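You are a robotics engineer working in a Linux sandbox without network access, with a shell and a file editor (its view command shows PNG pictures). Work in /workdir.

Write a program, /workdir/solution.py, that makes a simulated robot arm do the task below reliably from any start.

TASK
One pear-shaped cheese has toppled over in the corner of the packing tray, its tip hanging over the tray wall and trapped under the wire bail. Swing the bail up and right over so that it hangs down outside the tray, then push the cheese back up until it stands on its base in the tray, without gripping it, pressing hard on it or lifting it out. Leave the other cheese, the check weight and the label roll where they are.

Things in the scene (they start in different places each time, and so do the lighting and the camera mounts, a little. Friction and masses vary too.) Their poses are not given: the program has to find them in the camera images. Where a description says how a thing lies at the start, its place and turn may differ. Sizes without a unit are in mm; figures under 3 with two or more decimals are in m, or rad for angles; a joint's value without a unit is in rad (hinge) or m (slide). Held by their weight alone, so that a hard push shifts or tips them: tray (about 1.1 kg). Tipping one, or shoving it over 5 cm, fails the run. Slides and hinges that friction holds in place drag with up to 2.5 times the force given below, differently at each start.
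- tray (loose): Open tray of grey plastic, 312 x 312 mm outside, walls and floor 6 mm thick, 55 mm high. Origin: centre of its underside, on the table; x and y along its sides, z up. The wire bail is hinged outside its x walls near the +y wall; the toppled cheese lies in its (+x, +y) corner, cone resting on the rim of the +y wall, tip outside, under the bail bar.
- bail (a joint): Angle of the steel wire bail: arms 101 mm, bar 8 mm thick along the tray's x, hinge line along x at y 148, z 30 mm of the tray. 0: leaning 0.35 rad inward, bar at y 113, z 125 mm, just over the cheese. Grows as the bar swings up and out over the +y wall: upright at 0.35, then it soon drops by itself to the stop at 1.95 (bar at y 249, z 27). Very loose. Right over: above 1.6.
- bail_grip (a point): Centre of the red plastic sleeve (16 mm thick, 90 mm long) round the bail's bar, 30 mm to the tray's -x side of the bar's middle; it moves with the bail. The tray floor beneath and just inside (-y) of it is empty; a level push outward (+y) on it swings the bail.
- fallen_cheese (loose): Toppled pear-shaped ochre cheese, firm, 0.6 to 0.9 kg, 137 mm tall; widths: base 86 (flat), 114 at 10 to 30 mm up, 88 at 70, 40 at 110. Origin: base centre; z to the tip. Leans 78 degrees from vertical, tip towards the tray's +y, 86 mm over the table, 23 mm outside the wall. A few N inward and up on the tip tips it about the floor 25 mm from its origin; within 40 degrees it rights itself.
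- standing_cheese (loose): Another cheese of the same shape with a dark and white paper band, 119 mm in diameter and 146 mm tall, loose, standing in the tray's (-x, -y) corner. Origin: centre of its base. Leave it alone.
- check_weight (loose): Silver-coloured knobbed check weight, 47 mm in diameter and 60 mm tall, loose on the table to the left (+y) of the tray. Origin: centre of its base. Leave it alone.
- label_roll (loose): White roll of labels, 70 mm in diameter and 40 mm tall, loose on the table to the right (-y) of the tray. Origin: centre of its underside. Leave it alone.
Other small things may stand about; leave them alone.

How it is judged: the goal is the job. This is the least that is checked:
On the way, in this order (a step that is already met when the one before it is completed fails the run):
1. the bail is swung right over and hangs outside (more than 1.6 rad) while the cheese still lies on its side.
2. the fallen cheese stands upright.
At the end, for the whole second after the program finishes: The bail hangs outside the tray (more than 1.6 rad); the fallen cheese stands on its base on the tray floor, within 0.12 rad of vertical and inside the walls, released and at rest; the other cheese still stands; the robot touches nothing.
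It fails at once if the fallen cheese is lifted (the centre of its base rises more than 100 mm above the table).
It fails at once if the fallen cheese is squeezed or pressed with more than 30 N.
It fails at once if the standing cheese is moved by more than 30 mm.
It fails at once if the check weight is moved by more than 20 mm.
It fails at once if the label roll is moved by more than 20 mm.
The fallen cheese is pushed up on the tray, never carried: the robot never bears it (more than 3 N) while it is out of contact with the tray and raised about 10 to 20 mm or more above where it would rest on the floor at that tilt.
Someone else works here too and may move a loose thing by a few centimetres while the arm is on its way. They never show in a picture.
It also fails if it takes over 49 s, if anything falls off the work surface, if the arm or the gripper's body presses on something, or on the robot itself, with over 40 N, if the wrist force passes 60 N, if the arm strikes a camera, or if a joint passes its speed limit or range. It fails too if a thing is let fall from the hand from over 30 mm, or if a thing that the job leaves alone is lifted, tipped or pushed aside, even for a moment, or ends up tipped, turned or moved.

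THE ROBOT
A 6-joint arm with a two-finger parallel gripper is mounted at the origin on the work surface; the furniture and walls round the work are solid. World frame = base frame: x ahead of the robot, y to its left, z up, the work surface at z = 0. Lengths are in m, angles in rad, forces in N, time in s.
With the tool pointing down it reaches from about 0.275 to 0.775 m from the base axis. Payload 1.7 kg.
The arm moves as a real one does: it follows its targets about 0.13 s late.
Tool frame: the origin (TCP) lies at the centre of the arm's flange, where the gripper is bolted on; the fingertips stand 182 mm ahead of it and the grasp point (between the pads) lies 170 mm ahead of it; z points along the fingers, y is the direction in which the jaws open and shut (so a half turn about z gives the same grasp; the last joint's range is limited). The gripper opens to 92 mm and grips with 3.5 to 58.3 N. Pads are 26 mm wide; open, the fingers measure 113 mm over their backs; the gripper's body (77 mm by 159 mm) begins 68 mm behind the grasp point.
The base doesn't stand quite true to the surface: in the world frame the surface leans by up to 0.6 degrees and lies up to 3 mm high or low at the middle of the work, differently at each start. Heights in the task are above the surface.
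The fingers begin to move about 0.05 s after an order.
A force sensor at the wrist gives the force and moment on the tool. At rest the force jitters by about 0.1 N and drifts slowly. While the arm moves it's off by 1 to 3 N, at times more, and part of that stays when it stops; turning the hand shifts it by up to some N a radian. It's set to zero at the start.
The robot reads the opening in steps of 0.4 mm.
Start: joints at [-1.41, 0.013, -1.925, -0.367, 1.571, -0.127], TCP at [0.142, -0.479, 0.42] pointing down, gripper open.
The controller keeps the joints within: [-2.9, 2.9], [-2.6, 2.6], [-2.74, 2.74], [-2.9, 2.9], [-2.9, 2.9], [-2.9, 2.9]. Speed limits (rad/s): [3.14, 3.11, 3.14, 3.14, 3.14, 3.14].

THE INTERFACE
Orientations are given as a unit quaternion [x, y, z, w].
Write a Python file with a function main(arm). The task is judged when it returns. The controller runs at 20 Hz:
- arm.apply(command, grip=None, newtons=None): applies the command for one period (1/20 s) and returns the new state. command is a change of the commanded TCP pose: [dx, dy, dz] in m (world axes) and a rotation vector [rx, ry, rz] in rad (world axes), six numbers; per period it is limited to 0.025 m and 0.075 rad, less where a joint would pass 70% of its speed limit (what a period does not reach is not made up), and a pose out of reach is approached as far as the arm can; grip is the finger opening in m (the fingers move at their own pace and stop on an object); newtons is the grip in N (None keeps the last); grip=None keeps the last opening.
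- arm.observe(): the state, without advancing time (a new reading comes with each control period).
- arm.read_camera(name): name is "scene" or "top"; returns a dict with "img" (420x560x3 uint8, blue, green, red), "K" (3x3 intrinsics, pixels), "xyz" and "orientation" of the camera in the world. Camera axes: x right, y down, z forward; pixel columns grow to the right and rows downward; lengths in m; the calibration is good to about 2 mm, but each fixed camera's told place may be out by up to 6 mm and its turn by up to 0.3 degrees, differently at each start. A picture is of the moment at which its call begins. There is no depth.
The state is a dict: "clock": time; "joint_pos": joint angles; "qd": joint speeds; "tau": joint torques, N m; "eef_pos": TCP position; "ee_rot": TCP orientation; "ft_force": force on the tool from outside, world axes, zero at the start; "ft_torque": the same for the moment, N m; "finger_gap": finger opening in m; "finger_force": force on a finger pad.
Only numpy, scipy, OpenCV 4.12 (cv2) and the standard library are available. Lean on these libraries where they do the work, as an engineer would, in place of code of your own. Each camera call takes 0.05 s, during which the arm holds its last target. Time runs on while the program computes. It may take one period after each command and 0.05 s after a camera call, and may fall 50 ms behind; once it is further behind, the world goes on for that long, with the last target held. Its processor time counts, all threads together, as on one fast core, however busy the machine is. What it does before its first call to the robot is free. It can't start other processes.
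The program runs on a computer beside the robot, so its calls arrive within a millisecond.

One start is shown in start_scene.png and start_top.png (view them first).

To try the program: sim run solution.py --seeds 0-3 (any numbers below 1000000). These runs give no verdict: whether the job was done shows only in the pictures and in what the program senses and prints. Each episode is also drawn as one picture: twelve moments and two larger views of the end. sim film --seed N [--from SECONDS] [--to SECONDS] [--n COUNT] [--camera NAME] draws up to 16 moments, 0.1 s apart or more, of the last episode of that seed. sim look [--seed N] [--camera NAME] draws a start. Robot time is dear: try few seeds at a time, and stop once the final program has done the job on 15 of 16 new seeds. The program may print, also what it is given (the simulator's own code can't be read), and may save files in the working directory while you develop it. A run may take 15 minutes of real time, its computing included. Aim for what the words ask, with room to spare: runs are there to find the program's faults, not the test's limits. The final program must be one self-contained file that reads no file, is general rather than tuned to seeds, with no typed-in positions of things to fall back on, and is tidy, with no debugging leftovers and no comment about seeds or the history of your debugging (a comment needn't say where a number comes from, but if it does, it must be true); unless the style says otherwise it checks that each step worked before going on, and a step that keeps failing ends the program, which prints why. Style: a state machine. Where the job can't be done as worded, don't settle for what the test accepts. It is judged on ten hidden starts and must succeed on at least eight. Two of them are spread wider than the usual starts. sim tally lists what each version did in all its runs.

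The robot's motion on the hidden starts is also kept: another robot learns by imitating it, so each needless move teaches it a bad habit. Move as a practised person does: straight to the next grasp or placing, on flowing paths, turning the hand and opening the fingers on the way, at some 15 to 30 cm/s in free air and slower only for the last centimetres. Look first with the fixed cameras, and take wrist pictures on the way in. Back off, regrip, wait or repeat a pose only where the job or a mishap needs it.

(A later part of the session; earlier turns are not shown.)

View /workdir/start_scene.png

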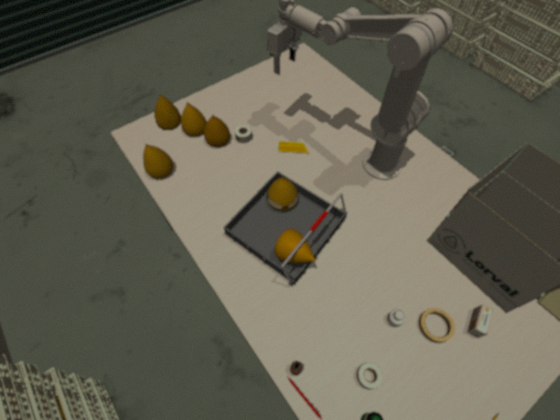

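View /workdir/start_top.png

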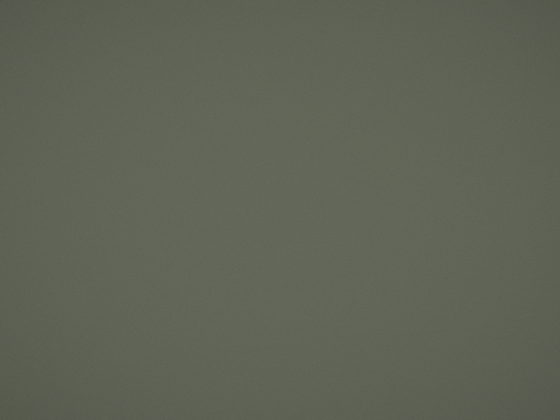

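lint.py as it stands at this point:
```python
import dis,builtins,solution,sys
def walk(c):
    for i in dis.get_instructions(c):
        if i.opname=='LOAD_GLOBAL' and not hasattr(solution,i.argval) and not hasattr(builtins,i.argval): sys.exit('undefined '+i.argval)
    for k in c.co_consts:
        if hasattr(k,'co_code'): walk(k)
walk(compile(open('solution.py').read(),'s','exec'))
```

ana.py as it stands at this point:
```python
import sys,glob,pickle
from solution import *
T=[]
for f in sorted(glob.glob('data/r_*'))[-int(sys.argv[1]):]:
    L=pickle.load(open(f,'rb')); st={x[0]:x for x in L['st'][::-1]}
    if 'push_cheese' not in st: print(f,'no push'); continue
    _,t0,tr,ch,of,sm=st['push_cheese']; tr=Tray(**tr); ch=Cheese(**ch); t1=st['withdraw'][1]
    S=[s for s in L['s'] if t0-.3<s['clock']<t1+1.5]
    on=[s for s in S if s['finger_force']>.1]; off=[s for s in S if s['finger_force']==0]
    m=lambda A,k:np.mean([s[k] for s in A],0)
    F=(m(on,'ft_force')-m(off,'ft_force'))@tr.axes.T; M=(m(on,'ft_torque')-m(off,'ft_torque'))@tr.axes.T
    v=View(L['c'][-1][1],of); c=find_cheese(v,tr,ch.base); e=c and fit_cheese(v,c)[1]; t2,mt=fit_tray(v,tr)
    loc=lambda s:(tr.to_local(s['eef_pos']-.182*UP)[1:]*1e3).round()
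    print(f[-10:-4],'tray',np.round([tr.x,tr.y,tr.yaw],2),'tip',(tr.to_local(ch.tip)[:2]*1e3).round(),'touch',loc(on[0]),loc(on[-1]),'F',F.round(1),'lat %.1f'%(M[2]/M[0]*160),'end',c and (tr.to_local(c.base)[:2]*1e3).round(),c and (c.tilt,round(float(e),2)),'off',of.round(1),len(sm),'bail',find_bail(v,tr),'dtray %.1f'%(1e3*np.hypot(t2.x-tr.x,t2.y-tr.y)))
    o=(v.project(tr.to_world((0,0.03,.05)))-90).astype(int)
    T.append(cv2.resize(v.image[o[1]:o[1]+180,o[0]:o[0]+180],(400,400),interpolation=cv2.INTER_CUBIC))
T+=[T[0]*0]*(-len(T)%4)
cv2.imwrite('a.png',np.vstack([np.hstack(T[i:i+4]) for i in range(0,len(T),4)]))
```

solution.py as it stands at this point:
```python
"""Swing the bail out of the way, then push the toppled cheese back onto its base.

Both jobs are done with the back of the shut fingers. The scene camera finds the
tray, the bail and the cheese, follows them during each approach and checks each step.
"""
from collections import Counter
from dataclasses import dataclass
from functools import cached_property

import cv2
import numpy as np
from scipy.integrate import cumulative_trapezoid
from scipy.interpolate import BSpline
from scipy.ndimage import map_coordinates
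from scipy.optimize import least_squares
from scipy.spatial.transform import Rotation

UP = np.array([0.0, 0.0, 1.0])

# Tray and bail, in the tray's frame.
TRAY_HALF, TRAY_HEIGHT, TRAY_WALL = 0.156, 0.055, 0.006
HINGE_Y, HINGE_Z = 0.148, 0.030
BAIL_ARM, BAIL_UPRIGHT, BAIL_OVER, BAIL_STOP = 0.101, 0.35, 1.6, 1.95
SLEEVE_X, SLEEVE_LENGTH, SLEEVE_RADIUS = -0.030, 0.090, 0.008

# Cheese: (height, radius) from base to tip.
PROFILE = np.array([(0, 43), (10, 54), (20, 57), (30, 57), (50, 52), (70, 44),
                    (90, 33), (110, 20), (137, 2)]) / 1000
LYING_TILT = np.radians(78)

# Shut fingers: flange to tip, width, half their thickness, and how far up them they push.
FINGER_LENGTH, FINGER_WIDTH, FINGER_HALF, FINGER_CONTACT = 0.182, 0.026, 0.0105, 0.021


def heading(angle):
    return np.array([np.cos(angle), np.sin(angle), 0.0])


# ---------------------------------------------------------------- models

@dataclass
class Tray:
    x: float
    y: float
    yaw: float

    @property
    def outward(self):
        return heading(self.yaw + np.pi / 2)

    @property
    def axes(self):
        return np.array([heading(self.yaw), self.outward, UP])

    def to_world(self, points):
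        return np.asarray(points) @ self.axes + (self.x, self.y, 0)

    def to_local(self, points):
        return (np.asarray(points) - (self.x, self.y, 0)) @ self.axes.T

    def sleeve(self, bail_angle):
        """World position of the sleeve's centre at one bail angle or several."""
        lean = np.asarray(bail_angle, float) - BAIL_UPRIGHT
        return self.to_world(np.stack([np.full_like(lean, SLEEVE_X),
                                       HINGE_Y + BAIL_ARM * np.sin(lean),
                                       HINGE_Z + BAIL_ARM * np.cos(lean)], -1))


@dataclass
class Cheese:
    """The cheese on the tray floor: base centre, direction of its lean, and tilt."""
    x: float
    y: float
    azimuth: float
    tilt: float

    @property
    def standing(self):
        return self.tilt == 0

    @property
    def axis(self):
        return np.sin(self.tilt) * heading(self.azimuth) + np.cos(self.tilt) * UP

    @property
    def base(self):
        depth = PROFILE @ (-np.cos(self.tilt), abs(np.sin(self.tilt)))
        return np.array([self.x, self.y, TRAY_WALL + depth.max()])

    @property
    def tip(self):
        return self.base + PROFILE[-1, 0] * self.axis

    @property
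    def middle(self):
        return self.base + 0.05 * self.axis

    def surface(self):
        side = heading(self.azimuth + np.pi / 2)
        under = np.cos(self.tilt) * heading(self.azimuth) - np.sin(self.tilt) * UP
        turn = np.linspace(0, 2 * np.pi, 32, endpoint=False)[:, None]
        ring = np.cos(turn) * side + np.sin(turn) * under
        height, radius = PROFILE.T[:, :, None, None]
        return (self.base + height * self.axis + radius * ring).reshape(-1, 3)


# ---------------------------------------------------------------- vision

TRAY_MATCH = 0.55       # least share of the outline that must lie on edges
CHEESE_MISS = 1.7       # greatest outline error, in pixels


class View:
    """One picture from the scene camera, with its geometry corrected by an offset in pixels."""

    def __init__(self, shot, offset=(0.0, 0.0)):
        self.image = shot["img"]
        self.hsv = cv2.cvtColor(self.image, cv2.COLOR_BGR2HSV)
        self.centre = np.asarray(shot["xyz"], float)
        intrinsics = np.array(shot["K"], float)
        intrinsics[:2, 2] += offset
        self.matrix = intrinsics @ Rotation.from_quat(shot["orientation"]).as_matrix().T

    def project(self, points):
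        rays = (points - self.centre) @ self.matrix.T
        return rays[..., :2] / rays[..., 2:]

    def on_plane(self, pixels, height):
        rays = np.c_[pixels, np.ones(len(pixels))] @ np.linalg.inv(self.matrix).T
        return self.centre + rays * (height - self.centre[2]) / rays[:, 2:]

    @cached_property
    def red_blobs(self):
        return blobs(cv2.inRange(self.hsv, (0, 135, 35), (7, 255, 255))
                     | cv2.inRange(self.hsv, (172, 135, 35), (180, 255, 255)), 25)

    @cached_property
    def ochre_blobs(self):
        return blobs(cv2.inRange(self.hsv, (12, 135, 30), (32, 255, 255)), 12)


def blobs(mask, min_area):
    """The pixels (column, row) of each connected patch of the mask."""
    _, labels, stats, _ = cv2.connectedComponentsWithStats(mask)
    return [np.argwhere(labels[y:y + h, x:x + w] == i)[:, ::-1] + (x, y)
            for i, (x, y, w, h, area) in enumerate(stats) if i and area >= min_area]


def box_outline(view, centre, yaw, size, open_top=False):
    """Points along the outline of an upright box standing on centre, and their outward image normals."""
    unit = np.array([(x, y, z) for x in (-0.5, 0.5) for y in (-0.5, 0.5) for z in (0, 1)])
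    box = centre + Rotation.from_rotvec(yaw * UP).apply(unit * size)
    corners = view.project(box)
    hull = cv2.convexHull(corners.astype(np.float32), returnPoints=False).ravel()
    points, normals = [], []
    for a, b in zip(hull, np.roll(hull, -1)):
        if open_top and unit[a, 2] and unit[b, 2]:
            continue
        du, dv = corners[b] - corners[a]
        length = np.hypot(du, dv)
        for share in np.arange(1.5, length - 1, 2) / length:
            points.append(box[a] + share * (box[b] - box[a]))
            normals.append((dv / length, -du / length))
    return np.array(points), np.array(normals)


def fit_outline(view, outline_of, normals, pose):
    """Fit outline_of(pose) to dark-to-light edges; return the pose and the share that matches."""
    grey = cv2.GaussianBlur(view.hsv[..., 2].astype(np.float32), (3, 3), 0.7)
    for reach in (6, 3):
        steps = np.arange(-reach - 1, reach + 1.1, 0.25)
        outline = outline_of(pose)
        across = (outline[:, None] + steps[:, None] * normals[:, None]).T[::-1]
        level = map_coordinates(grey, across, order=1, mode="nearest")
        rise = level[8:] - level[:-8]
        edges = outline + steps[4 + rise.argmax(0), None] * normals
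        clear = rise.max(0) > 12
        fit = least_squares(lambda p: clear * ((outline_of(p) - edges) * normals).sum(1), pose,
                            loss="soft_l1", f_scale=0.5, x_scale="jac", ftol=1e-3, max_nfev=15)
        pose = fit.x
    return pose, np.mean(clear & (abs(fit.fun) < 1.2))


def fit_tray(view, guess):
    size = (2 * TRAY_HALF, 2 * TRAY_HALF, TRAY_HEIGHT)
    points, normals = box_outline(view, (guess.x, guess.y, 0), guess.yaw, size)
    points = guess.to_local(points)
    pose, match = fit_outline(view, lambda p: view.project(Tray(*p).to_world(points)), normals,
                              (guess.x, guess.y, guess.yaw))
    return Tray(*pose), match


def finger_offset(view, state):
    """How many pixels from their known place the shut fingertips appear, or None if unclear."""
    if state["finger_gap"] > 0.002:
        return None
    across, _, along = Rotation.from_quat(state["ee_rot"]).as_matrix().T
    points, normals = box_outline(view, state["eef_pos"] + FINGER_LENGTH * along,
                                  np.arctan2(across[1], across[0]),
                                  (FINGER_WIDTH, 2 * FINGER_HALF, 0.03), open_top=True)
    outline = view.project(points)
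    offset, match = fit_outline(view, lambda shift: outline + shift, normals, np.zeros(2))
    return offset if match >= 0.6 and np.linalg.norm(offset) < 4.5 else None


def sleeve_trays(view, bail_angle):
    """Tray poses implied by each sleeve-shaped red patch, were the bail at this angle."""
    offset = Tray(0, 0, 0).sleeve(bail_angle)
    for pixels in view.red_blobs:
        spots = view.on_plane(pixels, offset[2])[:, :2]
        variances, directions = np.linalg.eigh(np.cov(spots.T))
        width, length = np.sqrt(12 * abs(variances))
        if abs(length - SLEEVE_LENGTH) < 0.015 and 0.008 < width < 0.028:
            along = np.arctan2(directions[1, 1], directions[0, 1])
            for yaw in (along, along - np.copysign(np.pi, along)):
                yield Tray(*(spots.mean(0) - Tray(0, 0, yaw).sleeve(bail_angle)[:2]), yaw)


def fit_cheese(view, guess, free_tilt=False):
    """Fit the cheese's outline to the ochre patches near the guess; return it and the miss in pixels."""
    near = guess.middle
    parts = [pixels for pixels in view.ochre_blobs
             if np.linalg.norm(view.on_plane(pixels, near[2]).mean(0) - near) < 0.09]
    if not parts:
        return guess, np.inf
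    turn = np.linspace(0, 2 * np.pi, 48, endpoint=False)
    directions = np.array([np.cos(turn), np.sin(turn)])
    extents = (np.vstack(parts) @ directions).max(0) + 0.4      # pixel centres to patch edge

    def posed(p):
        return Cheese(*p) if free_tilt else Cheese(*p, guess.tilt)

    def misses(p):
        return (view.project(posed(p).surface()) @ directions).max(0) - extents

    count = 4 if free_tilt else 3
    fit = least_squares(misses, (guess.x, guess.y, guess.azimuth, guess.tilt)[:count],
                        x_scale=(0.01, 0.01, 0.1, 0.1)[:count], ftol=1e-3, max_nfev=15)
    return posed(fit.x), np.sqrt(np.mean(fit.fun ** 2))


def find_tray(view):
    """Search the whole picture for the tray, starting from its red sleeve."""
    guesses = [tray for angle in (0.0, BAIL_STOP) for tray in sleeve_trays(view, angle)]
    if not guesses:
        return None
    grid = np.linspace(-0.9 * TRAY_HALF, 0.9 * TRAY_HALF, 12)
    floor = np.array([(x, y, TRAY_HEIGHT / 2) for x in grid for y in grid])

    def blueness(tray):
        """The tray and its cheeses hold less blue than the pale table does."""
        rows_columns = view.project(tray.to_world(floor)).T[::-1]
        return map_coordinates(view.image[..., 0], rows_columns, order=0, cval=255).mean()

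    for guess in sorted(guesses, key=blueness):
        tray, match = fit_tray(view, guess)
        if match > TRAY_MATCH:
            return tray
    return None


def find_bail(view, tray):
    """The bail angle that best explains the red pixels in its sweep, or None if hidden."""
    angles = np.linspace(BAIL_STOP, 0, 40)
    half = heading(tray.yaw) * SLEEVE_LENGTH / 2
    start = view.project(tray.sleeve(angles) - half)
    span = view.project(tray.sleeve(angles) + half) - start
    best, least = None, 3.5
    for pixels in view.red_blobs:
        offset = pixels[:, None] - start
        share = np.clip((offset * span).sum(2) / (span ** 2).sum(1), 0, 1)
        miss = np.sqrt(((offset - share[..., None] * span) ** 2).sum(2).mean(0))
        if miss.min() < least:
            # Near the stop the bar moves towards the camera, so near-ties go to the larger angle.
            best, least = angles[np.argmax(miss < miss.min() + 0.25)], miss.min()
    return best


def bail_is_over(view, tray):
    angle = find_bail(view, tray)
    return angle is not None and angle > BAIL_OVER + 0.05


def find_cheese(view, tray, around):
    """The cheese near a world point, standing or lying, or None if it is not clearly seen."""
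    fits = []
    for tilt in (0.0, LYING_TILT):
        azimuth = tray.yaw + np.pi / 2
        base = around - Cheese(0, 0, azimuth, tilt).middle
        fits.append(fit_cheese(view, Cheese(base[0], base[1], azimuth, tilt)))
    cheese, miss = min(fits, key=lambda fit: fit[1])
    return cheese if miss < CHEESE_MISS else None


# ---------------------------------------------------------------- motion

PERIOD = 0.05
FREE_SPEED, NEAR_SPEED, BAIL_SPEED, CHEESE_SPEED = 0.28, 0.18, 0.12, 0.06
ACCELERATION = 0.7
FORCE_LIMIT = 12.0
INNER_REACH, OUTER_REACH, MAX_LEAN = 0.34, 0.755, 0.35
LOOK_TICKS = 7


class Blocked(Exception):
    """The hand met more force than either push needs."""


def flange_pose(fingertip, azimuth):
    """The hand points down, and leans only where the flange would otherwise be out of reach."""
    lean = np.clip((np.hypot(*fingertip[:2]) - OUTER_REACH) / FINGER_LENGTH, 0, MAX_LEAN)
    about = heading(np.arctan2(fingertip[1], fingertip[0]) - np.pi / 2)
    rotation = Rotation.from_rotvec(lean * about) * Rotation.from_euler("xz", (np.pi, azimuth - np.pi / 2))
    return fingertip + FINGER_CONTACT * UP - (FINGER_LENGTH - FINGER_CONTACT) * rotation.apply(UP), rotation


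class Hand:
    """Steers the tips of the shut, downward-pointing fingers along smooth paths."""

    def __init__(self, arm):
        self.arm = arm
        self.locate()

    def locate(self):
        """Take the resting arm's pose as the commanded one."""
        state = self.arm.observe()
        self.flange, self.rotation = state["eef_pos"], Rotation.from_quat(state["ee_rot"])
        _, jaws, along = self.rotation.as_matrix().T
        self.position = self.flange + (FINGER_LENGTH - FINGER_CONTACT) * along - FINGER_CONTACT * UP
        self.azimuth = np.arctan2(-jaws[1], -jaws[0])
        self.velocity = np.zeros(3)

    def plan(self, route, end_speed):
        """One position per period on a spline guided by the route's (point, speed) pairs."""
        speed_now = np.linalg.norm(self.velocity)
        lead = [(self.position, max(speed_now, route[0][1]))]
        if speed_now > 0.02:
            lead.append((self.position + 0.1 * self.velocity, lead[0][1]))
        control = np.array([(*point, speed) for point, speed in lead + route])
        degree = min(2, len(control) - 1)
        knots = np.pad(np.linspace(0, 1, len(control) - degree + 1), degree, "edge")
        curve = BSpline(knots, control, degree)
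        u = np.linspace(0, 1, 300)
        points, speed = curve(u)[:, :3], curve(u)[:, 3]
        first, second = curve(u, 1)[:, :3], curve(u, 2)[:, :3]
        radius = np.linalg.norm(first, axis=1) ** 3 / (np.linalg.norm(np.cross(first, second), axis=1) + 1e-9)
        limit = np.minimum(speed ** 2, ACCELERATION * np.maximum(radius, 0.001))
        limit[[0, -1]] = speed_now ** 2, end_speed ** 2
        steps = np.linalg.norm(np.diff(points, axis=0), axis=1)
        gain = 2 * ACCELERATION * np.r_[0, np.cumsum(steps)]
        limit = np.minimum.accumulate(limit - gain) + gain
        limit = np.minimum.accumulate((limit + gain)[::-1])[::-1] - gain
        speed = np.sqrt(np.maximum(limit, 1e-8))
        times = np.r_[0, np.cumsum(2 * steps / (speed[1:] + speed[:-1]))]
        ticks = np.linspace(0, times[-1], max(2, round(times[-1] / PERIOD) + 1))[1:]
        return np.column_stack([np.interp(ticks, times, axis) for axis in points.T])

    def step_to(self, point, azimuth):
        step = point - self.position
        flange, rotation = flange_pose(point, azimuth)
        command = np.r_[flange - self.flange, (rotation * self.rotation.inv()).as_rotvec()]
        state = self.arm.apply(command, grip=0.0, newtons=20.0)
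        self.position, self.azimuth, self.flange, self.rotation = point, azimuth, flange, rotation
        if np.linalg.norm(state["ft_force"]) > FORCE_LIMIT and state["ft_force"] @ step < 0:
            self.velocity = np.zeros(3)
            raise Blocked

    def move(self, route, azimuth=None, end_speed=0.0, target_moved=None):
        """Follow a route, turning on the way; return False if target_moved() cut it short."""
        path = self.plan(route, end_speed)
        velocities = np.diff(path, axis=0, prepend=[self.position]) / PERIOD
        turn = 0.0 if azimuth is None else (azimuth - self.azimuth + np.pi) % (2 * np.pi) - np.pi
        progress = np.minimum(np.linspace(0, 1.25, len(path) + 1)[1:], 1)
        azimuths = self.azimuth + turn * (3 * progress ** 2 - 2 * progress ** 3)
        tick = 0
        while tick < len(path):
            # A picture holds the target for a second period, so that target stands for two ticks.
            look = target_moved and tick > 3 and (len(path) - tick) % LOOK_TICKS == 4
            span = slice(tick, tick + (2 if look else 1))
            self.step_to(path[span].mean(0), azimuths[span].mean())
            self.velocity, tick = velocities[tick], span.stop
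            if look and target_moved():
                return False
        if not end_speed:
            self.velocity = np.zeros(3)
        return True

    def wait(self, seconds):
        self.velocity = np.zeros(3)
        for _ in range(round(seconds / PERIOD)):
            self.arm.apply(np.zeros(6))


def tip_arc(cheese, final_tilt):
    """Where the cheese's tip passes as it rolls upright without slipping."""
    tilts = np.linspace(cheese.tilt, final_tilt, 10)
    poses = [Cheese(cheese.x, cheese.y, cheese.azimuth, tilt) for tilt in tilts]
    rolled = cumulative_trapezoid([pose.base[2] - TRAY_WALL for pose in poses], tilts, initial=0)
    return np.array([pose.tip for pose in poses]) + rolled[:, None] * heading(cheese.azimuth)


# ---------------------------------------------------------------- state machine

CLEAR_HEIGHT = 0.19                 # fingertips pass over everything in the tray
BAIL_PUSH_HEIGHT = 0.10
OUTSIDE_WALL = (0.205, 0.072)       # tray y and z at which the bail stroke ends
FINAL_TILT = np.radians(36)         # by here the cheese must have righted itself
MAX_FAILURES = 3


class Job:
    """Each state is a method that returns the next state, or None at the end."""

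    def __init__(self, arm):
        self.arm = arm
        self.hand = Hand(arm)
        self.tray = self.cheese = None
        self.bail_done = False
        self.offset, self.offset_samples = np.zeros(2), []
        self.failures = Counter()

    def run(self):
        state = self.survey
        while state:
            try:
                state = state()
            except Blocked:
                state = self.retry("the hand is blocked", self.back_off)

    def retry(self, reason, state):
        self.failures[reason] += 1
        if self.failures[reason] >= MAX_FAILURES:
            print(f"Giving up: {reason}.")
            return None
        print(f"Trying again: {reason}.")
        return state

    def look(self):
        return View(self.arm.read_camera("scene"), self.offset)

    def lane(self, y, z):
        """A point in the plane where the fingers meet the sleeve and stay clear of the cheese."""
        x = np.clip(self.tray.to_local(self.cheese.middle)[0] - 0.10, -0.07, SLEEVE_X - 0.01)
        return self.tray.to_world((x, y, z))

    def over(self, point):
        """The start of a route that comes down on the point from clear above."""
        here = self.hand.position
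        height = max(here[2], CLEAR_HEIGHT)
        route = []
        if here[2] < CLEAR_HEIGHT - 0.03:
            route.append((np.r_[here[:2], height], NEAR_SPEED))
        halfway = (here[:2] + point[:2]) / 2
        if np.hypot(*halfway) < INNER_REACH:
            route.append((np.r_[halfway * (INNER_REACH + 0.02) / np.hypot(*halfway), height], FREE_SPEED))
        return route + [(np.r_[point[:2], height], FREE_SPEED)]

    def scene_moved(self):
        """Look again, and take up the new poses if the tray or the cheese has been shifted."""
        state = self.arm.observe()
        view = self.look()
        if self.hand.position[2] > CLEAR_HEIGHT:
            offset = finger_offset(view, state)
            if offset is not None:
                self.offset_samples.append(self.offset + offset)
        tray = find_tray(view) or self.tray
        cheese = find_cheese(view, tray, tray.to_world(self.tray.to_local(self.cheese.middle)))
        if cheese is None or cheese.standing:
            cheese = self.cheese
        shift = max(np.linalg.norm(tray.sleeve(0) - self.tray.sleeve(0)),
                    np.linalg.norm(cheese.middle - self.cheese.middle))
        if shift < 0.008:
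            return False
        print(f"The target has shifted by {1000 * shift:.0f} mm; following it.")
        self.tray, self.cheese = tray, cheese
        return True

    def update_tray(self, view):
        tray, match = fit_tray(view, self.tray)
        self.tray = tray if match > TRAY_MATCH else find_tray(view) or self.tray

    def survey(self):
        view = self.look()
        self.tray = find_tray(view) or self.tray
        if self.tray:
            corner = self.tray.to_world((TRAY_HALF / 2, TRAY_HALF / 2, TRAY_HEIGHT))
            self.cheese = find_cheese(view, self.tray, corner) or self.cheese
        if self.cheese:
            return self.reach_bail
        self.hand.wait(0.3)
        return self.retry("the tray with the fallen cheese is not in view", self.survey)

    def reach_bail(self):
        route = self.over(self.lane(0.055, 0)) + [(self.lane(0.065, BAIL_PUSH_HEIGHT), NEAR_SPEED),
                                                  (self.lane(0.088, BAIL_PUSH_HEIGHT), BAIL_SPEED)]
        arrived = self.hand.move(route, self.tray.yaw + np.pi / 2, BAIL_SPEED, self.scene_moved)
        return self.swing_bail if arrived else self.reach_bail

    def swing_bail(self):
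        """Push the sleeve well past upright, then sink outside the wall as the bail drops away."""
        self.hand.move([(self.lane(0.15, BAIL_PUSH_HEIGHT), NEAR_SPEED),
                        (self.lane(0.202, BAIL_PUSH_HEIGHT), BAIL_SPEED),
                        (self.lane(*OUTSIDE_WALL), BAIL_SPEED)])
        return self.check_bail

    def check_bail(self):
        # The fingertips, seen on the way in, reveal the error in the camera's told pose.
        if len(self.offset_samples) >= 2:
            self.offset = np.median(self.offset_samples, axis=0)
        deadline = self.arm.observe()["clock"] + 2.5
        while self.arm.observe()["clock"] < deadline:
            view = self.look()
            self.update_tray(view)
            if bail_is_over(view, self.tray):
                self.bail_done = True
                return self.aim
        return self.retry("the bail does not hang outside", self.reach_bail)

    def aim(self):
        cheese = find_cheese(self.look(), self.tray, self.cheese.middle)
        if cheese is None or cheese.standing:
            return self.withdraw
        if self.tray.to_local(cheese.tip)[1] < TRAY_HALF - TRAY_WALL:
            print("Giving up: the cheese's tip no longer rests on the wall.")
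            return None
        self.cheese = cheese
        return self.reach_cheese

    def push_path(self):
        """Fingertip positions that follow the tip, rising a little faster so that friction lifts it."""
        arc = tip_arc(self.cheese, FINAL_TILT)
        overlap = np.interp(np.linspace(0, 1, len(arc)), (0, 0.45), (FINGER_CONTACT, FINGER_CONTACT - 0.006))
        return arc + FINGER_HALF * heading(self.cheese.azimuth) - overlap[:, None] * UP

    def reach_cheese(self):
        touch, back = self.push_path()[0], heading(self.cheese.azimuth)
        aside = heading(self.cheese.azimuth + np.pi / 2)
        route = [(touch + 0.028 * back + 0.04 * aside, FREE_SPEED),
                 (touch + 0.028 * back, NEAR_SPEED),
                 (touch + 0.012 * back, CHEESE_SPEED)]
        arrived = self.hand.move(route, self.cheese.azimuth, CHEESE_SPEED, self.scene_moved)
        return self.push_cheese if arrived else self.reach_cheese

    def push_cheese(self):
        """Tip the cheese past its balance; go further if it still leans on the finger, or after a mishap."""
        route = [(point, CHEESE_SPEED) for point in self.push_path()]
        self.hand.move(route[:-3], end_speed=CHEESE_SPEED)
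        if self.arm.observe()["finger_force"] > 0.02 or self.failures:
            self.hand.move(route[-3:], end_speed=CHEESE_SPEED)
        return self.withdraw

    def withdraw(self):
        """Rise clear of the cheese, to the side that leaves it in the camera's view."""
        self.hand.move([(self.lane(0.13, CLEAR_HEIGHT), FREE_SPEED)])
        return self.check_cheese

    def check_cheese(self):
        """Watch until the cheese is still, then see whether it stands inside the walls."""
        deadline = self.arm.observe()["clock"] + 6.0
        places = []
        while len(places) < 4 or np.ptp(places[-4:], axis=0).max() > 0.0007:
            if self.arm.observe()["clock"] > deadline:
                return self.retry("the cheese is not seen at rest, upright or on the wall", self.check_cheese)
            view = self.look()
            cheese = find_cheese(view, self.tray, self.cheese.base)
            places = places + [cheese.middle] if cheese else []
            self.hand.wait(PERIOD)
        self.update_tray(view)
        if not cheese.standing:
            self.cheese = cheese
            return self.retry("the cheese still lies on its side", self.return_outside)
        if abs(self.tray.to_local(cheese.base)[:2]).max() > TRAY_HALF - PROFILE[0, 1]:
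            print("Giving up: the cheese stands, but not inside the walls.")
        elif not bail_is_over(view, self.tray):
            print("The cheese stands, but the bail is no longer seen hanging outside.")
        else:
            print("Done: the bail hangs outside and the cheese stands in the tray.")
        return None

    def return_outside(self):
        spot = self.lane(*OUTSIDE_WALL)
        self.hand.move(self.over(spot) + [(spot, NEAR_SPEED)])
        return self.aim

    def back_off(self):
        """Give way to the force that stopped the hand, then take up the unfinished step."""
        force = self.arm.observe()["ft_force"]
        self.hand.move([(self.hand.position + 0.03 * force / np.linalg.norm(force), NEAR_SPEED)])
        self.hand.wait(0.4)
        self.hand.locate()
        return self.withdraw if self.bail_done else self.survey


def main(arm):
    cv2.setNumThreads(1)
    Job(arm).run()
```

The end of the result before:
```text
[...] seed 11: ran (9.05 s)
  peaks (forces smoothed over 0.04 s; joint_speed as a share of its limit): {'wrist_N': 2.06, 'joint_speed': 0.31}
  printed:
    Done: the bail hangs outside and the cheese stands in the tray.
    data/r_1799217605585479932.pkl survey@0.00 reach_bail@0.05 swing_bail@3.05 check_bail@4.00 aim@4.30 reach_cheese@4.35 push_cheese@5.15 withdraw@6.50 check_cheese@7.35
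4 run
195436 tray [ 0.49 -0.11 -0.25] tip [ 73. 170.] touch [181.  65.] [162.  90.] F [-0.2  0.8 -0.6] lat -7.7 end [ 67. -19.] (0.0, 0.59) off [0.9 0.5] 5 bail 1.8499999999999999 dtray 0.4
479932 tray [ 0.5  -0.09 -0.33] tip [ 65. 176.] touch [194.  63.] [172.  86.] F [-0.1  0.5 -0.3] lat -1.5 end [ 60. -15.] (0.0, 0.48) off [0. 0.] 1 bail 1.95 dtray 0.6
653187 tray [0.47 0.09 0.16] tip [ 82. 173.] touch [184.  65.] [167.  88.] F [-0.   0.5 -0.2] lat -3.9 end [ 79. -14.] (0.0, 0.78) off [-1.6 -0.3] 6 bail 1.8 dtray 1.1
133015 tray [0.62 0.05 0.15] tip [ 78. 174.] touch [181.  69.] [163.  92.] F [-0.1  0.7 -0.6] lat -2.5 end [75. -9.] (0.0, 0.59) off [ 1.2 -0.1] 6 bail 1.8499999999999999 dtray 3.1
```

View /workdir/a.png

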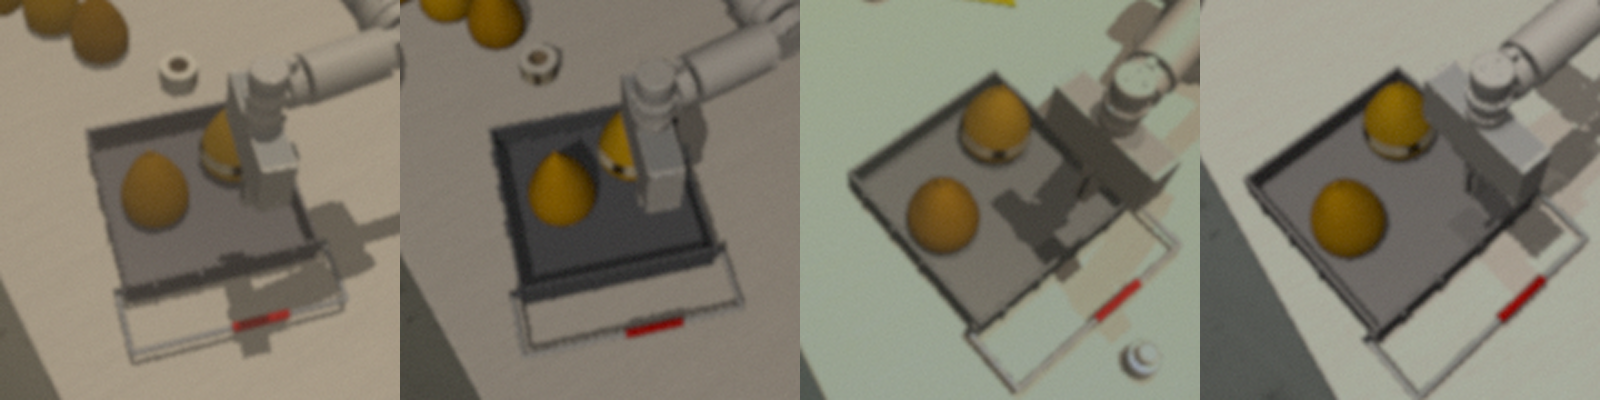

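```bash
cd /workdir; python3 - <<'E'
s=open('solution.py').read()
def rep(a,b):
    global s
    assert s.count(a)==1,a
    s=s.replace(a,b)
rep('''def bail_is_over(view, tray):
    angle = find_bail(view, tray)
    return angle is not None and angle > BAIL_OVER + 0.05
''','''def bail_is_over(view, tray, settled):
    """A loose bail cannot rest near level, so once it has settled a rough reading is enough."""
    angle = find_bail(view, tray)
    return angle is not None and angle > BAIL_OVER + (-0.15 if settled else 0.05)
''')
rep('''        deadline = self.arm.observe()["clock"] + 2.5
        while self.arm.observe()["clock"] < deadline:''','''        start = self.clock()
        while self.clock() < start + 2.5:''')
rep("            if bail_is_over(view, self.tray):","            if bail_is_over(view, self.tray, settled=self.clock() > start + 1.2):")
rep("elif not bail_is_over(view, self.tray):","elif not bail_is_over(view, self.tray, settled=True):")
s=s.replace('self.arm.observe()["clock"]','self.clock()')
rep("    def look(self):",'    def clock(self):\n        return self.arm.observe()["clock"]\n\n    def look(self):')
open('solution.py','w').write(s)
E
python3 lint.py
cat > f1.py <<'E'

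def _l(self):
    t=self.clock(); s=dict(self.arm.read_camera("scene"))
    if t<2.7: s['xyz']=np.array(s['xyz'])+(0.02,0.03,0)
    return View(s,self.offset)
Job.look=_l
E
cat > f2.py <<'E'

_sw=Job.swing_bail
def _s(self):
    if self.failures: return _sw(self)
    self.hand.move([(self.lane(.08,.16),.1)]); self.hand.move([(self.lane(.205,.16),.2)]); self.hand.move([(self.lane(*OUTSIDE_WALL),.2)]); return self.check_bail
Job.swing_bail=_s
E
cat > f3.py <<'E'

_pp=Job.push_path
Job.push_path=lambda self:_pp(self)-(0 if self.failures else .024)*heading(self.tray.yaw)
E
cat > f4.py <<'E'

OUTER_REACH=0.675
E
cat > f5.py <<'E'

_st=Hand.step_to
_n=[0]
def _s(self,p,a):
    _st(self,p,a)
    o=self.arm.observe()
    if o['clock']>5 and o['finger_force']>.1 and p[2]<.09:
        _n[0]+=1
        if _n[0]==3: self.velocity=np.zeros(3); raise Blocked
Hand.step_to=_s
E
for p in 1:6 2:7 3:12 4:1 5:13; do cat solution.py f${p%:*}.py wrap.py > fault.py; sim run fault.py --seeds ${p#*:} | grep -v "^1 run"; done; python3 ana.py 5
```

View /workdir/a.png

```text
seed 6: ran (10.05 s)
  peaks (forces smoothed over 0.04 s; joint_speed as a share of its limit): {'wrist_N': 2.23, 'joint_speed': 0.36}
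  printed:
    The target has shifted by 36 mm; following it.
    Done: the bail hangs outside and the cheese stands in the tray.
    data/r_1799217654814293926.pkl survey@0.00 reach_bail@0.05 reach_bail@3.00 swing_bail@4.05 check_bail@5.00 aim@5.15 reach_cheese@5.20 push_cheese@6.10 withdraw@7.45 check_cheese@8.35
seed 6 drawn, picture: /workdir/pics/film_28_6.png
seed 7: ran (16.75 s)
  peaks (forces smoothed over 0.04 s; joint_speed as a share of its limit): {'wrist_N': 2.34, 'joint_speed': 0.29}
  printed:
    Trying again: the bail does not hang outside.
    Done: the bail hangs outside and the cheese stands in the tray.
    data/r_1799217721714354123.pkl survey@0.00 reach_bail@0.05 swing_bail@3.65 check_bail@6.05 reach_bail@8.55 swing_bail@10.35 check_bail@11.30 aim@11.50 reach_cheese@11.55 push_cheese@12.35 withdraw@14.25 check_cheese@15.05
seed 7 drawn, picture: /workdir/pics/film_29_7.png
seed 12: ran (14.3 s)
  peaks (forces smoothed over 0.04 s; joint_speed as a share of its limit): {'wrist_N': 2.22, 'joint_speed': 0.37}
  printed:
    Trying again: the cheese still lies on its side.
    Done: the bail hangs outside and the cheese stands in the tray.
    data/r_1799217752709123315.pkl survey@0.00 reach_bail@0.05 swing_bail@3.55 check_bail@4.50 aim@4.65 reach_cheese@4.70 push_cheese@5.40 withdraw@6.75 check_cheese@7.50 return_outside@7.90 aim@8.95 reach_cheese@9.00 push_cheese@9.85 withdraw@11.75 check_cheese@12.60
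seed 12 drawn, picture: /workdir/pics/film_30_12.png
seed 1: ran (9.75 s)
  peaks (forces smoothed over 0.04 s; joint_speed as a share of its limit): {'wrist_N': 1.97, 'joint_speed': 0.34}
  printed:
    Done: the bail hangs outside and the cheese stands in the tray.
    data/r_1799217775931195634.pkl survey@0.00 reach_bail@0.05 swing_bail@3.75 check_bail@4.70 aim@5.00 reach_cheese@5.05 push_cheese@5.85 withdraw@7.20 check_cheese@8.05
seed 1 drawn, picture: /workdir/pics/film_31_1.png
seed 13: ran (14.65 s)
  peaks (forces smoothed over 0.04 s; joint_speed as a share of its limit): {'wrist_N': 2.18, 'joint_speed': 0.36}
  printed:
    Trying again: the hand is blocked.
    Trying again: the cheese still lies on its side.
    Done: the bail hangs outside and the cheese stands in the tray.
    data/r_1799217809724902494.pkl survey@0.00 reach_bail@0.05 swing_bail@3.55 check_bail@4.50 aim@4.65 reach_cheese@4.70 push_cheese@5.55 back_off@6.00 withdraw@6.80 check_cheese@7.85 return_outside@8.25 aim@9.30 reach_cheese@9.35 push_cheese@10.20 withdraw@12.10 check_cheese@12.95
seed 13 drawn, picture: /workdir/pics/film_32_13.png
293926 tray [ 0.58 -0.04 -0.1 ] tip [ 88. 175.] touch [187.  64.] [171.  86.] F [-0.3  0.6 -0.7] lat -7.7 end [ 83. -14.] (0.0, 0.67) off [0. 0.] 0 bail 1.95 dtray 1.0
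354123 tray [ 0.51  0.15 -0.21] tip [ 64. 173.] touch [184.  65.] [169.  86.] F [-0.3  0.9 -0.1] lat -5.4 end [ 60. -13.] (0.0, 0.7) off [ 1.4 -0.2] 6 bail 1.9 dtray 0.9
123315 tray [ 0.59  0.03 -0.23] tip [ 66. 176.] touch [181.  74.] [170.  88.] F [-0.2  0.7 -0.3] lat 8.1 end [ 59. -10.] (0.0, 0.52) off [-0.4 -0.3] 6 bail 1.95 dtray 0.6
195634 tray [0.62 0.11 0.28] tip [ 69. 170.] touch [175.  65.] [158.  88.] F [ 0.2  0.8 -0.4] lat 27.6 end [ 64. -17.] (0.0, 0.48) off [-1.1  0.9] 7 bail 1.7 dtray 0.6
902494 tray [ 0.57  0.03 -0.33] tip [ 76. 174.] touch [184.  68.] [179.  83.] F [-0.4  0.5  0.1] lat -13.1 end [ 69. -12.] (0.0, 0.42) off [ 1.  -0.6] 6 bail 1.95 dtray 1.2
```

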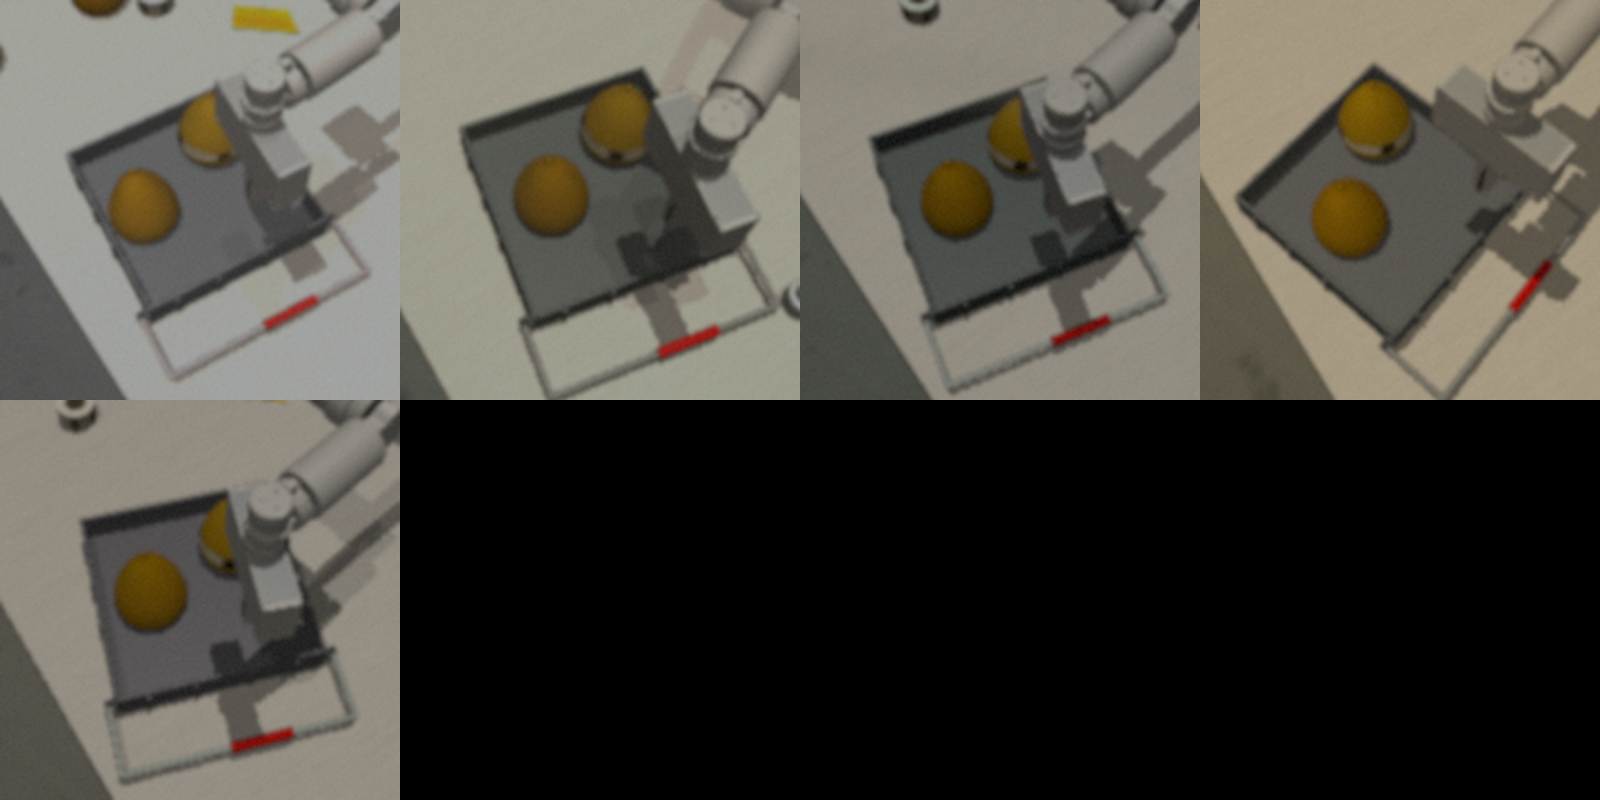

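```bash
cd /workdir; python3 - <<'E'
s=open('solution.py').read()
i=s.index("def find_bail(");j=s.index("def find_cheese(")
s=s[:i]+'''def bail_is_over(view, tray, settled):
    """Whether a red patch fits the sleeve hanging outside about as well as at any other angle.

    Near its stop the bar moves along the line of sight, so the angle reads poorly there.
    The loose bail cannot rest just short of the stop: once settled, a rough fit is enough.
    """
    angles = np.linspace(0, BAIL_STOP, 40)
    half = heading(tray.yaw) * SLEEVE_LENGTH / 2
    start = view.project(tray.sleeve(angles) - half)
    span = view.project(tray.sleeve(angles) + half) - start
    slack = 1.2 if settled else 0.25
    for pixels in view.red_blobs:
        offset = pixels[:, None] - start
        share = np.clip((offset * span).sum(2) / (span ** 2).sum(1), 0, 1)
        miss = np.sqrt(((offset - share[..., None] * span) ** 2).sum(2).mean(0))
        if miss[angles > BAIL_OVER + 0.08].min() < min(miss.min() + slack, SLEEVE_MISS):
            return True
    return False


'''+s[j:]
s=s.replace("CHEESE_MISS = 1.7       # greatest outline error, in pixels\n","CHEESE_MISS = 1.7       # greatest outline error, in pixels\nSLEEVE_MISS = 3.5       # greatest spread of red pixels about the sleeve's axis\n")
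open('solution.py','w').write(s)
E
python3 lint.py; python3 - <<'E'
import glob,pickle
from solution import *
for f in sorted(glob.glob('data/r_*'))[-9:]:
    L=pickle.load(open(f,'rb'));x=L['st'][-1];tr=Tray(**x[2])
    for st in (0,1): print(''.join('.#'[bail_is_over(View(c,x[4]),tr,st)] for o,c in L['c']))
L=pickle.load(open(sorted(glob.glob('data/r_*'))[-7],'rb'))
t=np.array([s['clock'] for s in L['s']]);p=np.array([s['eef_pos'] for s in L['s']])
print((100*np.linalg.norm(np.diff(p,axis=0),axis=1)/np.diff(t)).round().astype(int), np.diff(t).max())
E
sed -n '255,620p' solution.py
```

```text
..........########
..........########
..............########
..............########
..............###.####
.............####.####
.............########
............#########
.............########
............#########
.....................................................................########
....................................................................#########
............##############
...........###############
................###.####
..............#####.####
............###############
............###############
[ 0  2  4  7 11 15 21 22 26 28 29 29 29 25 28 29 29 29 29 25 28 29 29 29
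 29 25 28 29 29 29 29 25 28 29 28 28 29 25 28 28 28 28 28 24 25 25 23 20
 19 18 18 21 22 21 19 13 11 12 13 15 17 18 18 18 18 18 17 16 16 15 14 13
 13 12 11  2  0  2  5  8 11 15 21 22 25 26 23 19 14  9  9 10  9  8  7  6
  7  7  7  7  6  6  6  6  6  6  6  6  6  6  6  6  6  6  6  6  6  6  5  5
  6  9 12 15 19 22 25 27 27 26 24 20 17 13 10  5  1  1  0] 0.35000000000000053

    for guess in sorted(guesses, key=blueness):
        tray, match = fit_tray(view, guess)
        if match > TRAY_MATCH:
            return tray
    return None


def bail_is_over(view, tray, settled):
    """Whether a red patch fits the sleeve hanging outside about as well as at any other angle.

    Near its stop the bar moves along the line of sight, so the angle reads poorly there.
    The loose bail cannot rest just short of the stop: once settled, a rough fit is enough.
    """
    angles = np.linspace(0, BAIL_STOP, 40)
    half = heading(tray.yaw) * SLEEVE_LENGTH / 2
    start = view.project(tray.sleeve(angles) - half)
    span = view.project(tray.sleeve(angles) + half) - start
    slack = 1.2 if settled else 0.25
    for pixels in view.red_blobs:
        offset = pixels[:, None] - start
        share = np.clip((offset * span).sum(2) / (span ** 2).sum(1), 0, 1)
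        miss = np.sqrt(((offset - share[..., None] * span) ** 2).sum(2).mean(0))
        if miss[angles > BAIL_OVER + 0.08].min() < min(miss.min() + slack, SLEEVE_MISS):
            return True
    return False


def find_cheese(view, tray, around):
    """The cheese near a world point, standing or lying, or None if it is not clearly seen."""
    fits = []
    for tilt in (0.0, LYING_TILT):
        azimuth = tray.yaw + np.pi / 2
        base = around - Cheese(0, 0, azimuth, tilt).middle
        fits.append(fit_cheese(view, Cheese(base[0], base[1], azimuth, tilt)))
    cheese, miss = min(fits, key=lambda fit: fit[1])
    return cheese if miss < CHEESE_MISS else None


# ---------------------------------------------------------------- motion

PERIOD = 0.05
FREE_SPEED, NEAR_SPEED, BAIL_SPEED, CHEESE_SPEED = 0.28, 0.18, 0.12, 0.06
ACCELERATION = 0.7
FORCE_LIMIT = 12.0
INNER_REACH, OUTER_REACH, MAX_LEAN = 0.34, 0.755, 0.35
LOOK_TICKS = 7


class Blocked(Exception):
    """The hand met more force than either push needs."""


def flange_pose(fingertip, azimuth):
    """The hand points down, and leans only where the flange would otherwise be out of reach."""
    lean = np.clip((np.hypot(*fingertip[:2]) - OUTER_REACH) / FINGER_LENGTH, 0, MAX_LEAN)
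    about = heading(np.arctan2(fingertip[1], fingertip[0]) - np.pi / 2)
    rotation = Rotation.from_rotvec(lean * about) * Rotation.from_euler("xz", (np.pi, azimuth - np.pi / 2))
    return fingertip + FINGER_CONTACT * UP - (FINGER_LENGTH - FINGER_CONTACT) * rotation.apply(UP), rotation


class Hand:
    """Steers the tips of the shut, downward-pointing fingers along smooth paths."""

    def __init__(self, arm):
        self.arm = arm
        self.locate()

    def locate(self):
        """Take the resting arm's pose as the commanded one."""
        state = self.arm.observe()
        self.flange, self.rotation = state["eef_pos"], Rotation.from_quat(state["ee_rot"])
        _, jaws, along = self.rotation.as_matrix().T
        self.position = self.flange + (FINGER_LENGTH - FINGER_CONTACT) * along - FINGER_CONTACT * UP
        self.azimuth = np.arctan2(-jaws[1], -jaws[0])
        self.velocity = np.zeros(3)

    def plan(self, route, end_speed):
        """One position per period on a spline guided by the route's (point, speed) pairs."""
        speed_now = np.linalg.norm(self.velocity)
        lead = [(self.position, max(speed_now, route[0][1]))]
        if speed_now > 0.02:
            lead.append((self.position + 0.1 * self.velocity, lead[0][1]))
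        control = np.array([(*point, speed) for point, speed in lead + route])
        degree = min(2, len(control) - 1)
        knots = np.pad(np.linspace(0, 1, len(control) - degree + 1), degree, "edge")
        curve = BSpline(knots, control, degree)
        u = np.linspace(0, 1, 300)
        points, speed = curve(u)[:, :3], curve(u)[:, 3]
        first, second = curve(u, 1)[:, :3], curve(u, 2)[:, :3]
        radius = np.linalg.norm(first, axis=1) ** 3 / (np.linalg.norm(np.cross(first, second), axis=1) + 1e-9)
        limit = np.minimum(speed ** 2, ACCELERATION * np.maximum(radius, 0.001))
        limit[[0, -1]] = speed_now ** 2, end_speed ** 2
        steps = np.linalg.norm(np.diff(points, axis=0), axis=1)
        gain = 2 * ACCELERATION * np.r_[0, np.cumsum(steps)]
        limit = np.minimum.accumulate(limit - gain) + gain
        limit = np.minimum.accumulate((limit + gain)[::-1])[::-1] - gain
        speed = np.sqrt(np.maximum(limit, 1e-8))
        times = np.r_[0, np.cumsum(2 * steps / (speed[1:] + speed[:-1]))]
        ticks = np.linspace(0, times[-1], max(2, round(times[-1] / PERIOD) + 1))[1:]
        return np.column_stack([np.interp(ticks, times, axis) for axis in points.T])

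    def step_to(self, point, azimuth):
        step = point - self.position
        flange, rotation = flange_pose(point, azimuth)
        command = np.r_[flange - self.flange, (rotation * self.rotation.inv()).as_rotvec()]
        state = self.arm.apply(command, grip=0.0, newtons=20.0)
        self.position, self.azimuth, self.flange, self.rotation = point, azimuth, flange, rotation
        if np.linalg.norm(state["ft_force"]) > FORCE_LIMIT and state["ft_force"] @ step < 0:
            self.velocity = np.zeros(3)
            raise Blocked

    def move(self, route, azimuth=None, end_speed=0.0, target_moved=None):
        """Follow a route, turning on the way; return False if target_moved() cut it short."""
        path = self.plan(route, end_speed)
        velocities = np.diff(path, axis=0, prepend=[self.position]) / PERIOD
        turn = 0.0 if azimuth is None else (azimuth - self.azimuth + np.pi) % (2 * np.pi) - np.pi
        progress = np.minimum(np.linspace(0, 1.25, len(path) + 1)[1:], 1)
        azimuths = self.azimuth + turn * (3 * progress ** 2 - 2 * progress ** 3)
        tick = 0
        while tick < len(path):
            # A picture holds the target for a second period, so that target stands for two ticks.
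            look = target_moved and tick > 3 and (len(path) - tick) % LOOK_TICKS == 4
            span = slice(tick, tick + (2 if look else 1))
            self.step_to(path[span].mean(0), azimuths[span].mean())
            self.velocity, tick = velocities[tick], span.stop
            if look and target_moved():
                return False
        if not end_speed:
            self.velocity = np.zeros(3)
        return True

    def wait(self, seconds):
        self.velocity = np.zeros(3)
        for _ in range(round(seconds / PERIOD)):
            self.arm.apply(np.zeros(6))


def tip_arc(cheese, final_tilt):
    """Where the cheese's tip passes as it rolls upright without slipping."""
    tilts = np.linspace(cheese.tilt, final_tilt, 10)
    poses = [Cheese(cheese.x, cheese.y, cheese.azimuth, tilt) for tilt in tilts]
    rolled = cumulative_trapezoid([pose.base[2] - TRAY_WALL for pose in poses], tilts, initial=0)
    return np.array([pose.tip for pose in poses]) + rolled[:, None] * heading(cheese.azimuth)


# ---------------------------------------------------------------- state machine

CLEAR_HEIGHT = 0.19                 # fingertips pass over everything in the tray
BAIL_PUSH_HEIGHT = 0.10
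OUTSIDE_WALL = (0.205, 0.072)       # tray y and z at which the bail stroke ends
FINAL_TILT = np.radians(36)         # by here the cheese must have righted itself
MAX_FAILURES = 3


class Job:
    """Each state is a method that returns the next state, or None at the end."""

    def __init__(self, arm):
        self.arm = arm
        self.hand = Hand(arm)
        self.tray = self.cheese = None
        self.bail_done = False
        self.offset, self.offset_samples = np.zeros(2), []
        self.failures = Counter()

    def run(self):
        state = self.survey
        while state:
            try:
                state = state()
            except Blocked:
                state = self.retry("the hand is blocked", self.back_off)

    def retry(self, reason, state):
        self.failures[reason] += 1
        if self.failures[reason] >= MAX_FAILURES:
            print(f"Giving up: {reason}.")
            return None
        print(f"Trying again: {reason}.")
        return state

    def clock(self):
        return self.arm.observe()["clock"]

    def look(self):
        return View(self.arm.read_camera("scene"), self.offset)

    def lane(self, y, z):
        """A point in the plane where the fingers meet the sleeve and stay clear of the cheese."""
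        x = np.clip(self.tray.to_local(self.cheese.middle)[0] - 0.10, -0.07, SLEEVE_X - 0.01)
        return self.tray.to_world((x, y, z))

    def over(self, point):
        """The start of a route that comes down on the point from clear above."""
        here = self.hand.position
        height = max(here[2], CLEAR_HEIGHT)
        route = []
        if here[2] < CLEAR_HEIGHT - 0.03:
            route.append((np.r_[here[:2], height], NEAR_SPEED))
        halfway = (here[:2] + point[:2]) / 2
        if np.hypot(*halfway) < INNER_REACH:
            route.append((np.r_[halfway * (INNER_REACH + 0.02) / np.hypot(*halfway), height], FREE_SPEED))
        return route + [(np.r_[point[:2], height], FREE_SPEED)]

    def scene_moved(self):
        """Look again, and take up the new poses if the tray or the cheese has been shifted."""
        state = self.arm.observe()
        view = self.look()
        if self.hand.position[2] > CLEAR_HEIGHT:
            offset = finger_offset(view, state)
            if offset is not None:
                self.offset_samples.append(self.offset + offset)
        tray = find_tray(view) or self.tray
        cheese = find_cheese(view, tray, tray.to_world(self.tray.to_local(self.cheese.middle)))
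        if cheese is None or cheese.standing:
            cheese = self.cheese
        shift = max(np.linalg.norm(tray.sleeve(0) - self.tray.sleeve(0)),
                    np.linalg.norm(cheese.middle - self.cheese.middle))
        if shift < 0.008:
            return False
        print(f"The target has shifted by {1000 * shift:.0f} mm; following it.")
        self.tray, self.cheese = tray, cheese
        return True

    def update_tray(self, view):
        tray, match = fit_tray(view, self.tray)
        self.tray = tray if match > TRAY_MATCH else find_tray(view) or self.tray

    def survey(self):
        view = self.look()
        self.tray = find_tray(view) or self.tray
        if self.tray:
            corner = self.tray.to_world((TRAY_HALF / 2, TRAY_HALF / 2, TRAY_HEIGHT))
            self.cheese = find_cheese(view, self.tray, corner) or self.cheese
        if self.cheese:
            return self.reach_bail
        self.hand.wait(0.3)
        return self.retry("the tray with the fallen cheese is not in view", self.survey)

    def reach_bail(self):
        route = self.over(self.lane(0.055, 0)) + [(self.lane(0.065, BAIL_PUSH_HEIGHT), NEAR_SPEED),
                                                  (self.lane(0.088, BAIL_PUSH_HEIGHT), BAIL_SPEED)]
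        arrived = self.hand.move(route, self.tray.yaw + np.pi / 2, BAIL_SPEED, self.scene_moved)
        return self.swing_bail if arrived else self.reach_bail

    def swing_bail(self):
        """Push the sleeve well past upright, then sink outside the wall as the bail drops away."""
        self.hand.move([(self.lane(0.15, BAIL_PUSH_HEIGHT), NEAR_SPEED),
                        (self.lane(0.202, BAIL_PUSH_HEIGHT), BAIL_SPEED),
                        (self.lane(*OUTSIDE_WALL), BAIL_SPEED)])
        return self.check_bail

    def check_bail(self):
        # The fingertips, seen on the way in, reveal the error in the camera's told pose.
        if len(self.offset_samples) >= 2:
            self.offset = np.median(self.offset_samples, axis=0)
        start = self.clock()
        while self.clock() < start + 2.5:
            view = self.look()
            self.update_tray(view)
            if bail_is_over(view, self.tray, settled=self.clock() > start + 1.2):
                self.bail_done = True
                return self.aim
        return self.retry("the bail does not hang outside", self.reach_bail)

    def aim(self):
        cheese = find_cheese(self.look(), self.tray, self.cheese.middle)
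        if cheese is None or cheese.standing:
            return self.withdraw
        if self.tray.to_local(cheese.tip)[1] < TRAY_HALF - TRAY_WALL:
            print("Giving up: the cheese's tip no longer rests on the wall.")
            return None
        self.cheese = cheese
        return self.reach_cheese

    def push_path(self):
        """Fingertip positions that follow the tip, rising a little faster so that friction lifts it."""
        arc = tip_arc(self.cheese, FINAL_TILT)
        overlap = np.interp(np.linspace(0, 1, len(arc)), (0, 0.45), (FINGER_CONTACT, FINGER_CONTACT - 0.006))
        return arc + FINGER_HALF * heading(self.cheese.azimuth) - overlap[:, None] * UP

    def reach_cheese(self):
        touch, back = self.push_path()[0], heading(self.cheese.azimuth)
        aside = heading(self.cheese.azimuth + np.pi / 2)
        route = [(touch + 0.028 * back + 0.04 * aside, FREE_SPEED),
                 (touch + 0.028 * back, NEAR_SPEED),
                 (touch + 0.012 * back, CHEESE_SPEED)]
        arrived = self.hand.move(route, self.cheese.azimuth, CHEESE_SPEED, self.scene_moved)
        return self.push_cheese if arrived else self.reach_cheese

    def push_cheese(self):
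        """Tip the cheese past its balance; go further if it still leans on the finger, or after a mishap."""
        route = [(point, CHEESE_SPEED) for point in self.push_path()]
        self.hand.move(route[:-3], end_speed=CHEESE_SPEED)
        if self.arm.observe()["finger_force"] > 0.02 or self.failures:
            self.hand.move(route[-3:], end_speed=CHEESE_SPEED)
        return self.withdraw

    def withdraw(self):
        """Rise clear of the cheese, to the side that leaves it in the camera's view."""
        self.hand.move([(self.lane(0.13, CLEAR_HEIGHT), FREE_SPEED)])
        return self.check_cheese

    def check_cheese(self):
        """Watch until the cheese is still, then see whether it stands inside the walls."""
        deadline = self.clock() + 6.0
        places = []
        while len(places) < 4 or np.ptp(places[-4:], axis=0).max() > 0.0007:
            if self.clock() > deadline:
                return self.retry("the cheese is not seen at rest, upright or on the wall", self.check_cheese)
            view = self.look()
            cheese = find_cheese(view, self.tray, self.cheese.base)
            places = places + [cheese.middle] if cheese else []
            self.hand.wait(PERIOD)
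        self.update_tray(view)
        if not cheese.standing:
            self.cheese = cheese
            return self.retry("the cheese still lies on its side", self.return_outside)
        if abs(self.tray.to_local(cheese.base)[:2]).max() > TRAY_HALF - PROFILE[0, 1]:
            print("Giving up: the cheese stands, but not inside the walls.")
        elif not bail_is_over(view, self.tray, settled=True):
            print("The cheese stands, but the bail is no longer seen hanging outside.")
        else:
            print("Done: the bail hangs outside and the cheese stands in the tray.")
        return None

    def return_outside(self):
        spot = self.lane(*OUTSIDE_WALL)
        self.hand.move(self.over(spot) + [(spot, NEAR_SPEED)])
        return self.aim

    def back_off(self):
        """Give way to the force that stopped the hand, then take up the unfinished step."""
        force = self.arm.observe()["ft_force"]
        self.hand.move([(self.hand.position + 0.03 * force / np.linalg.norm(force), NEAR_SPEED)])
        self.hand.wait(0.4)
        self.hand.locate()
        return self.withdraw if self.bail_done else self.survey


def main(arm):
    cv2.setNumThreads(1)
    Job(arm).run()
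```

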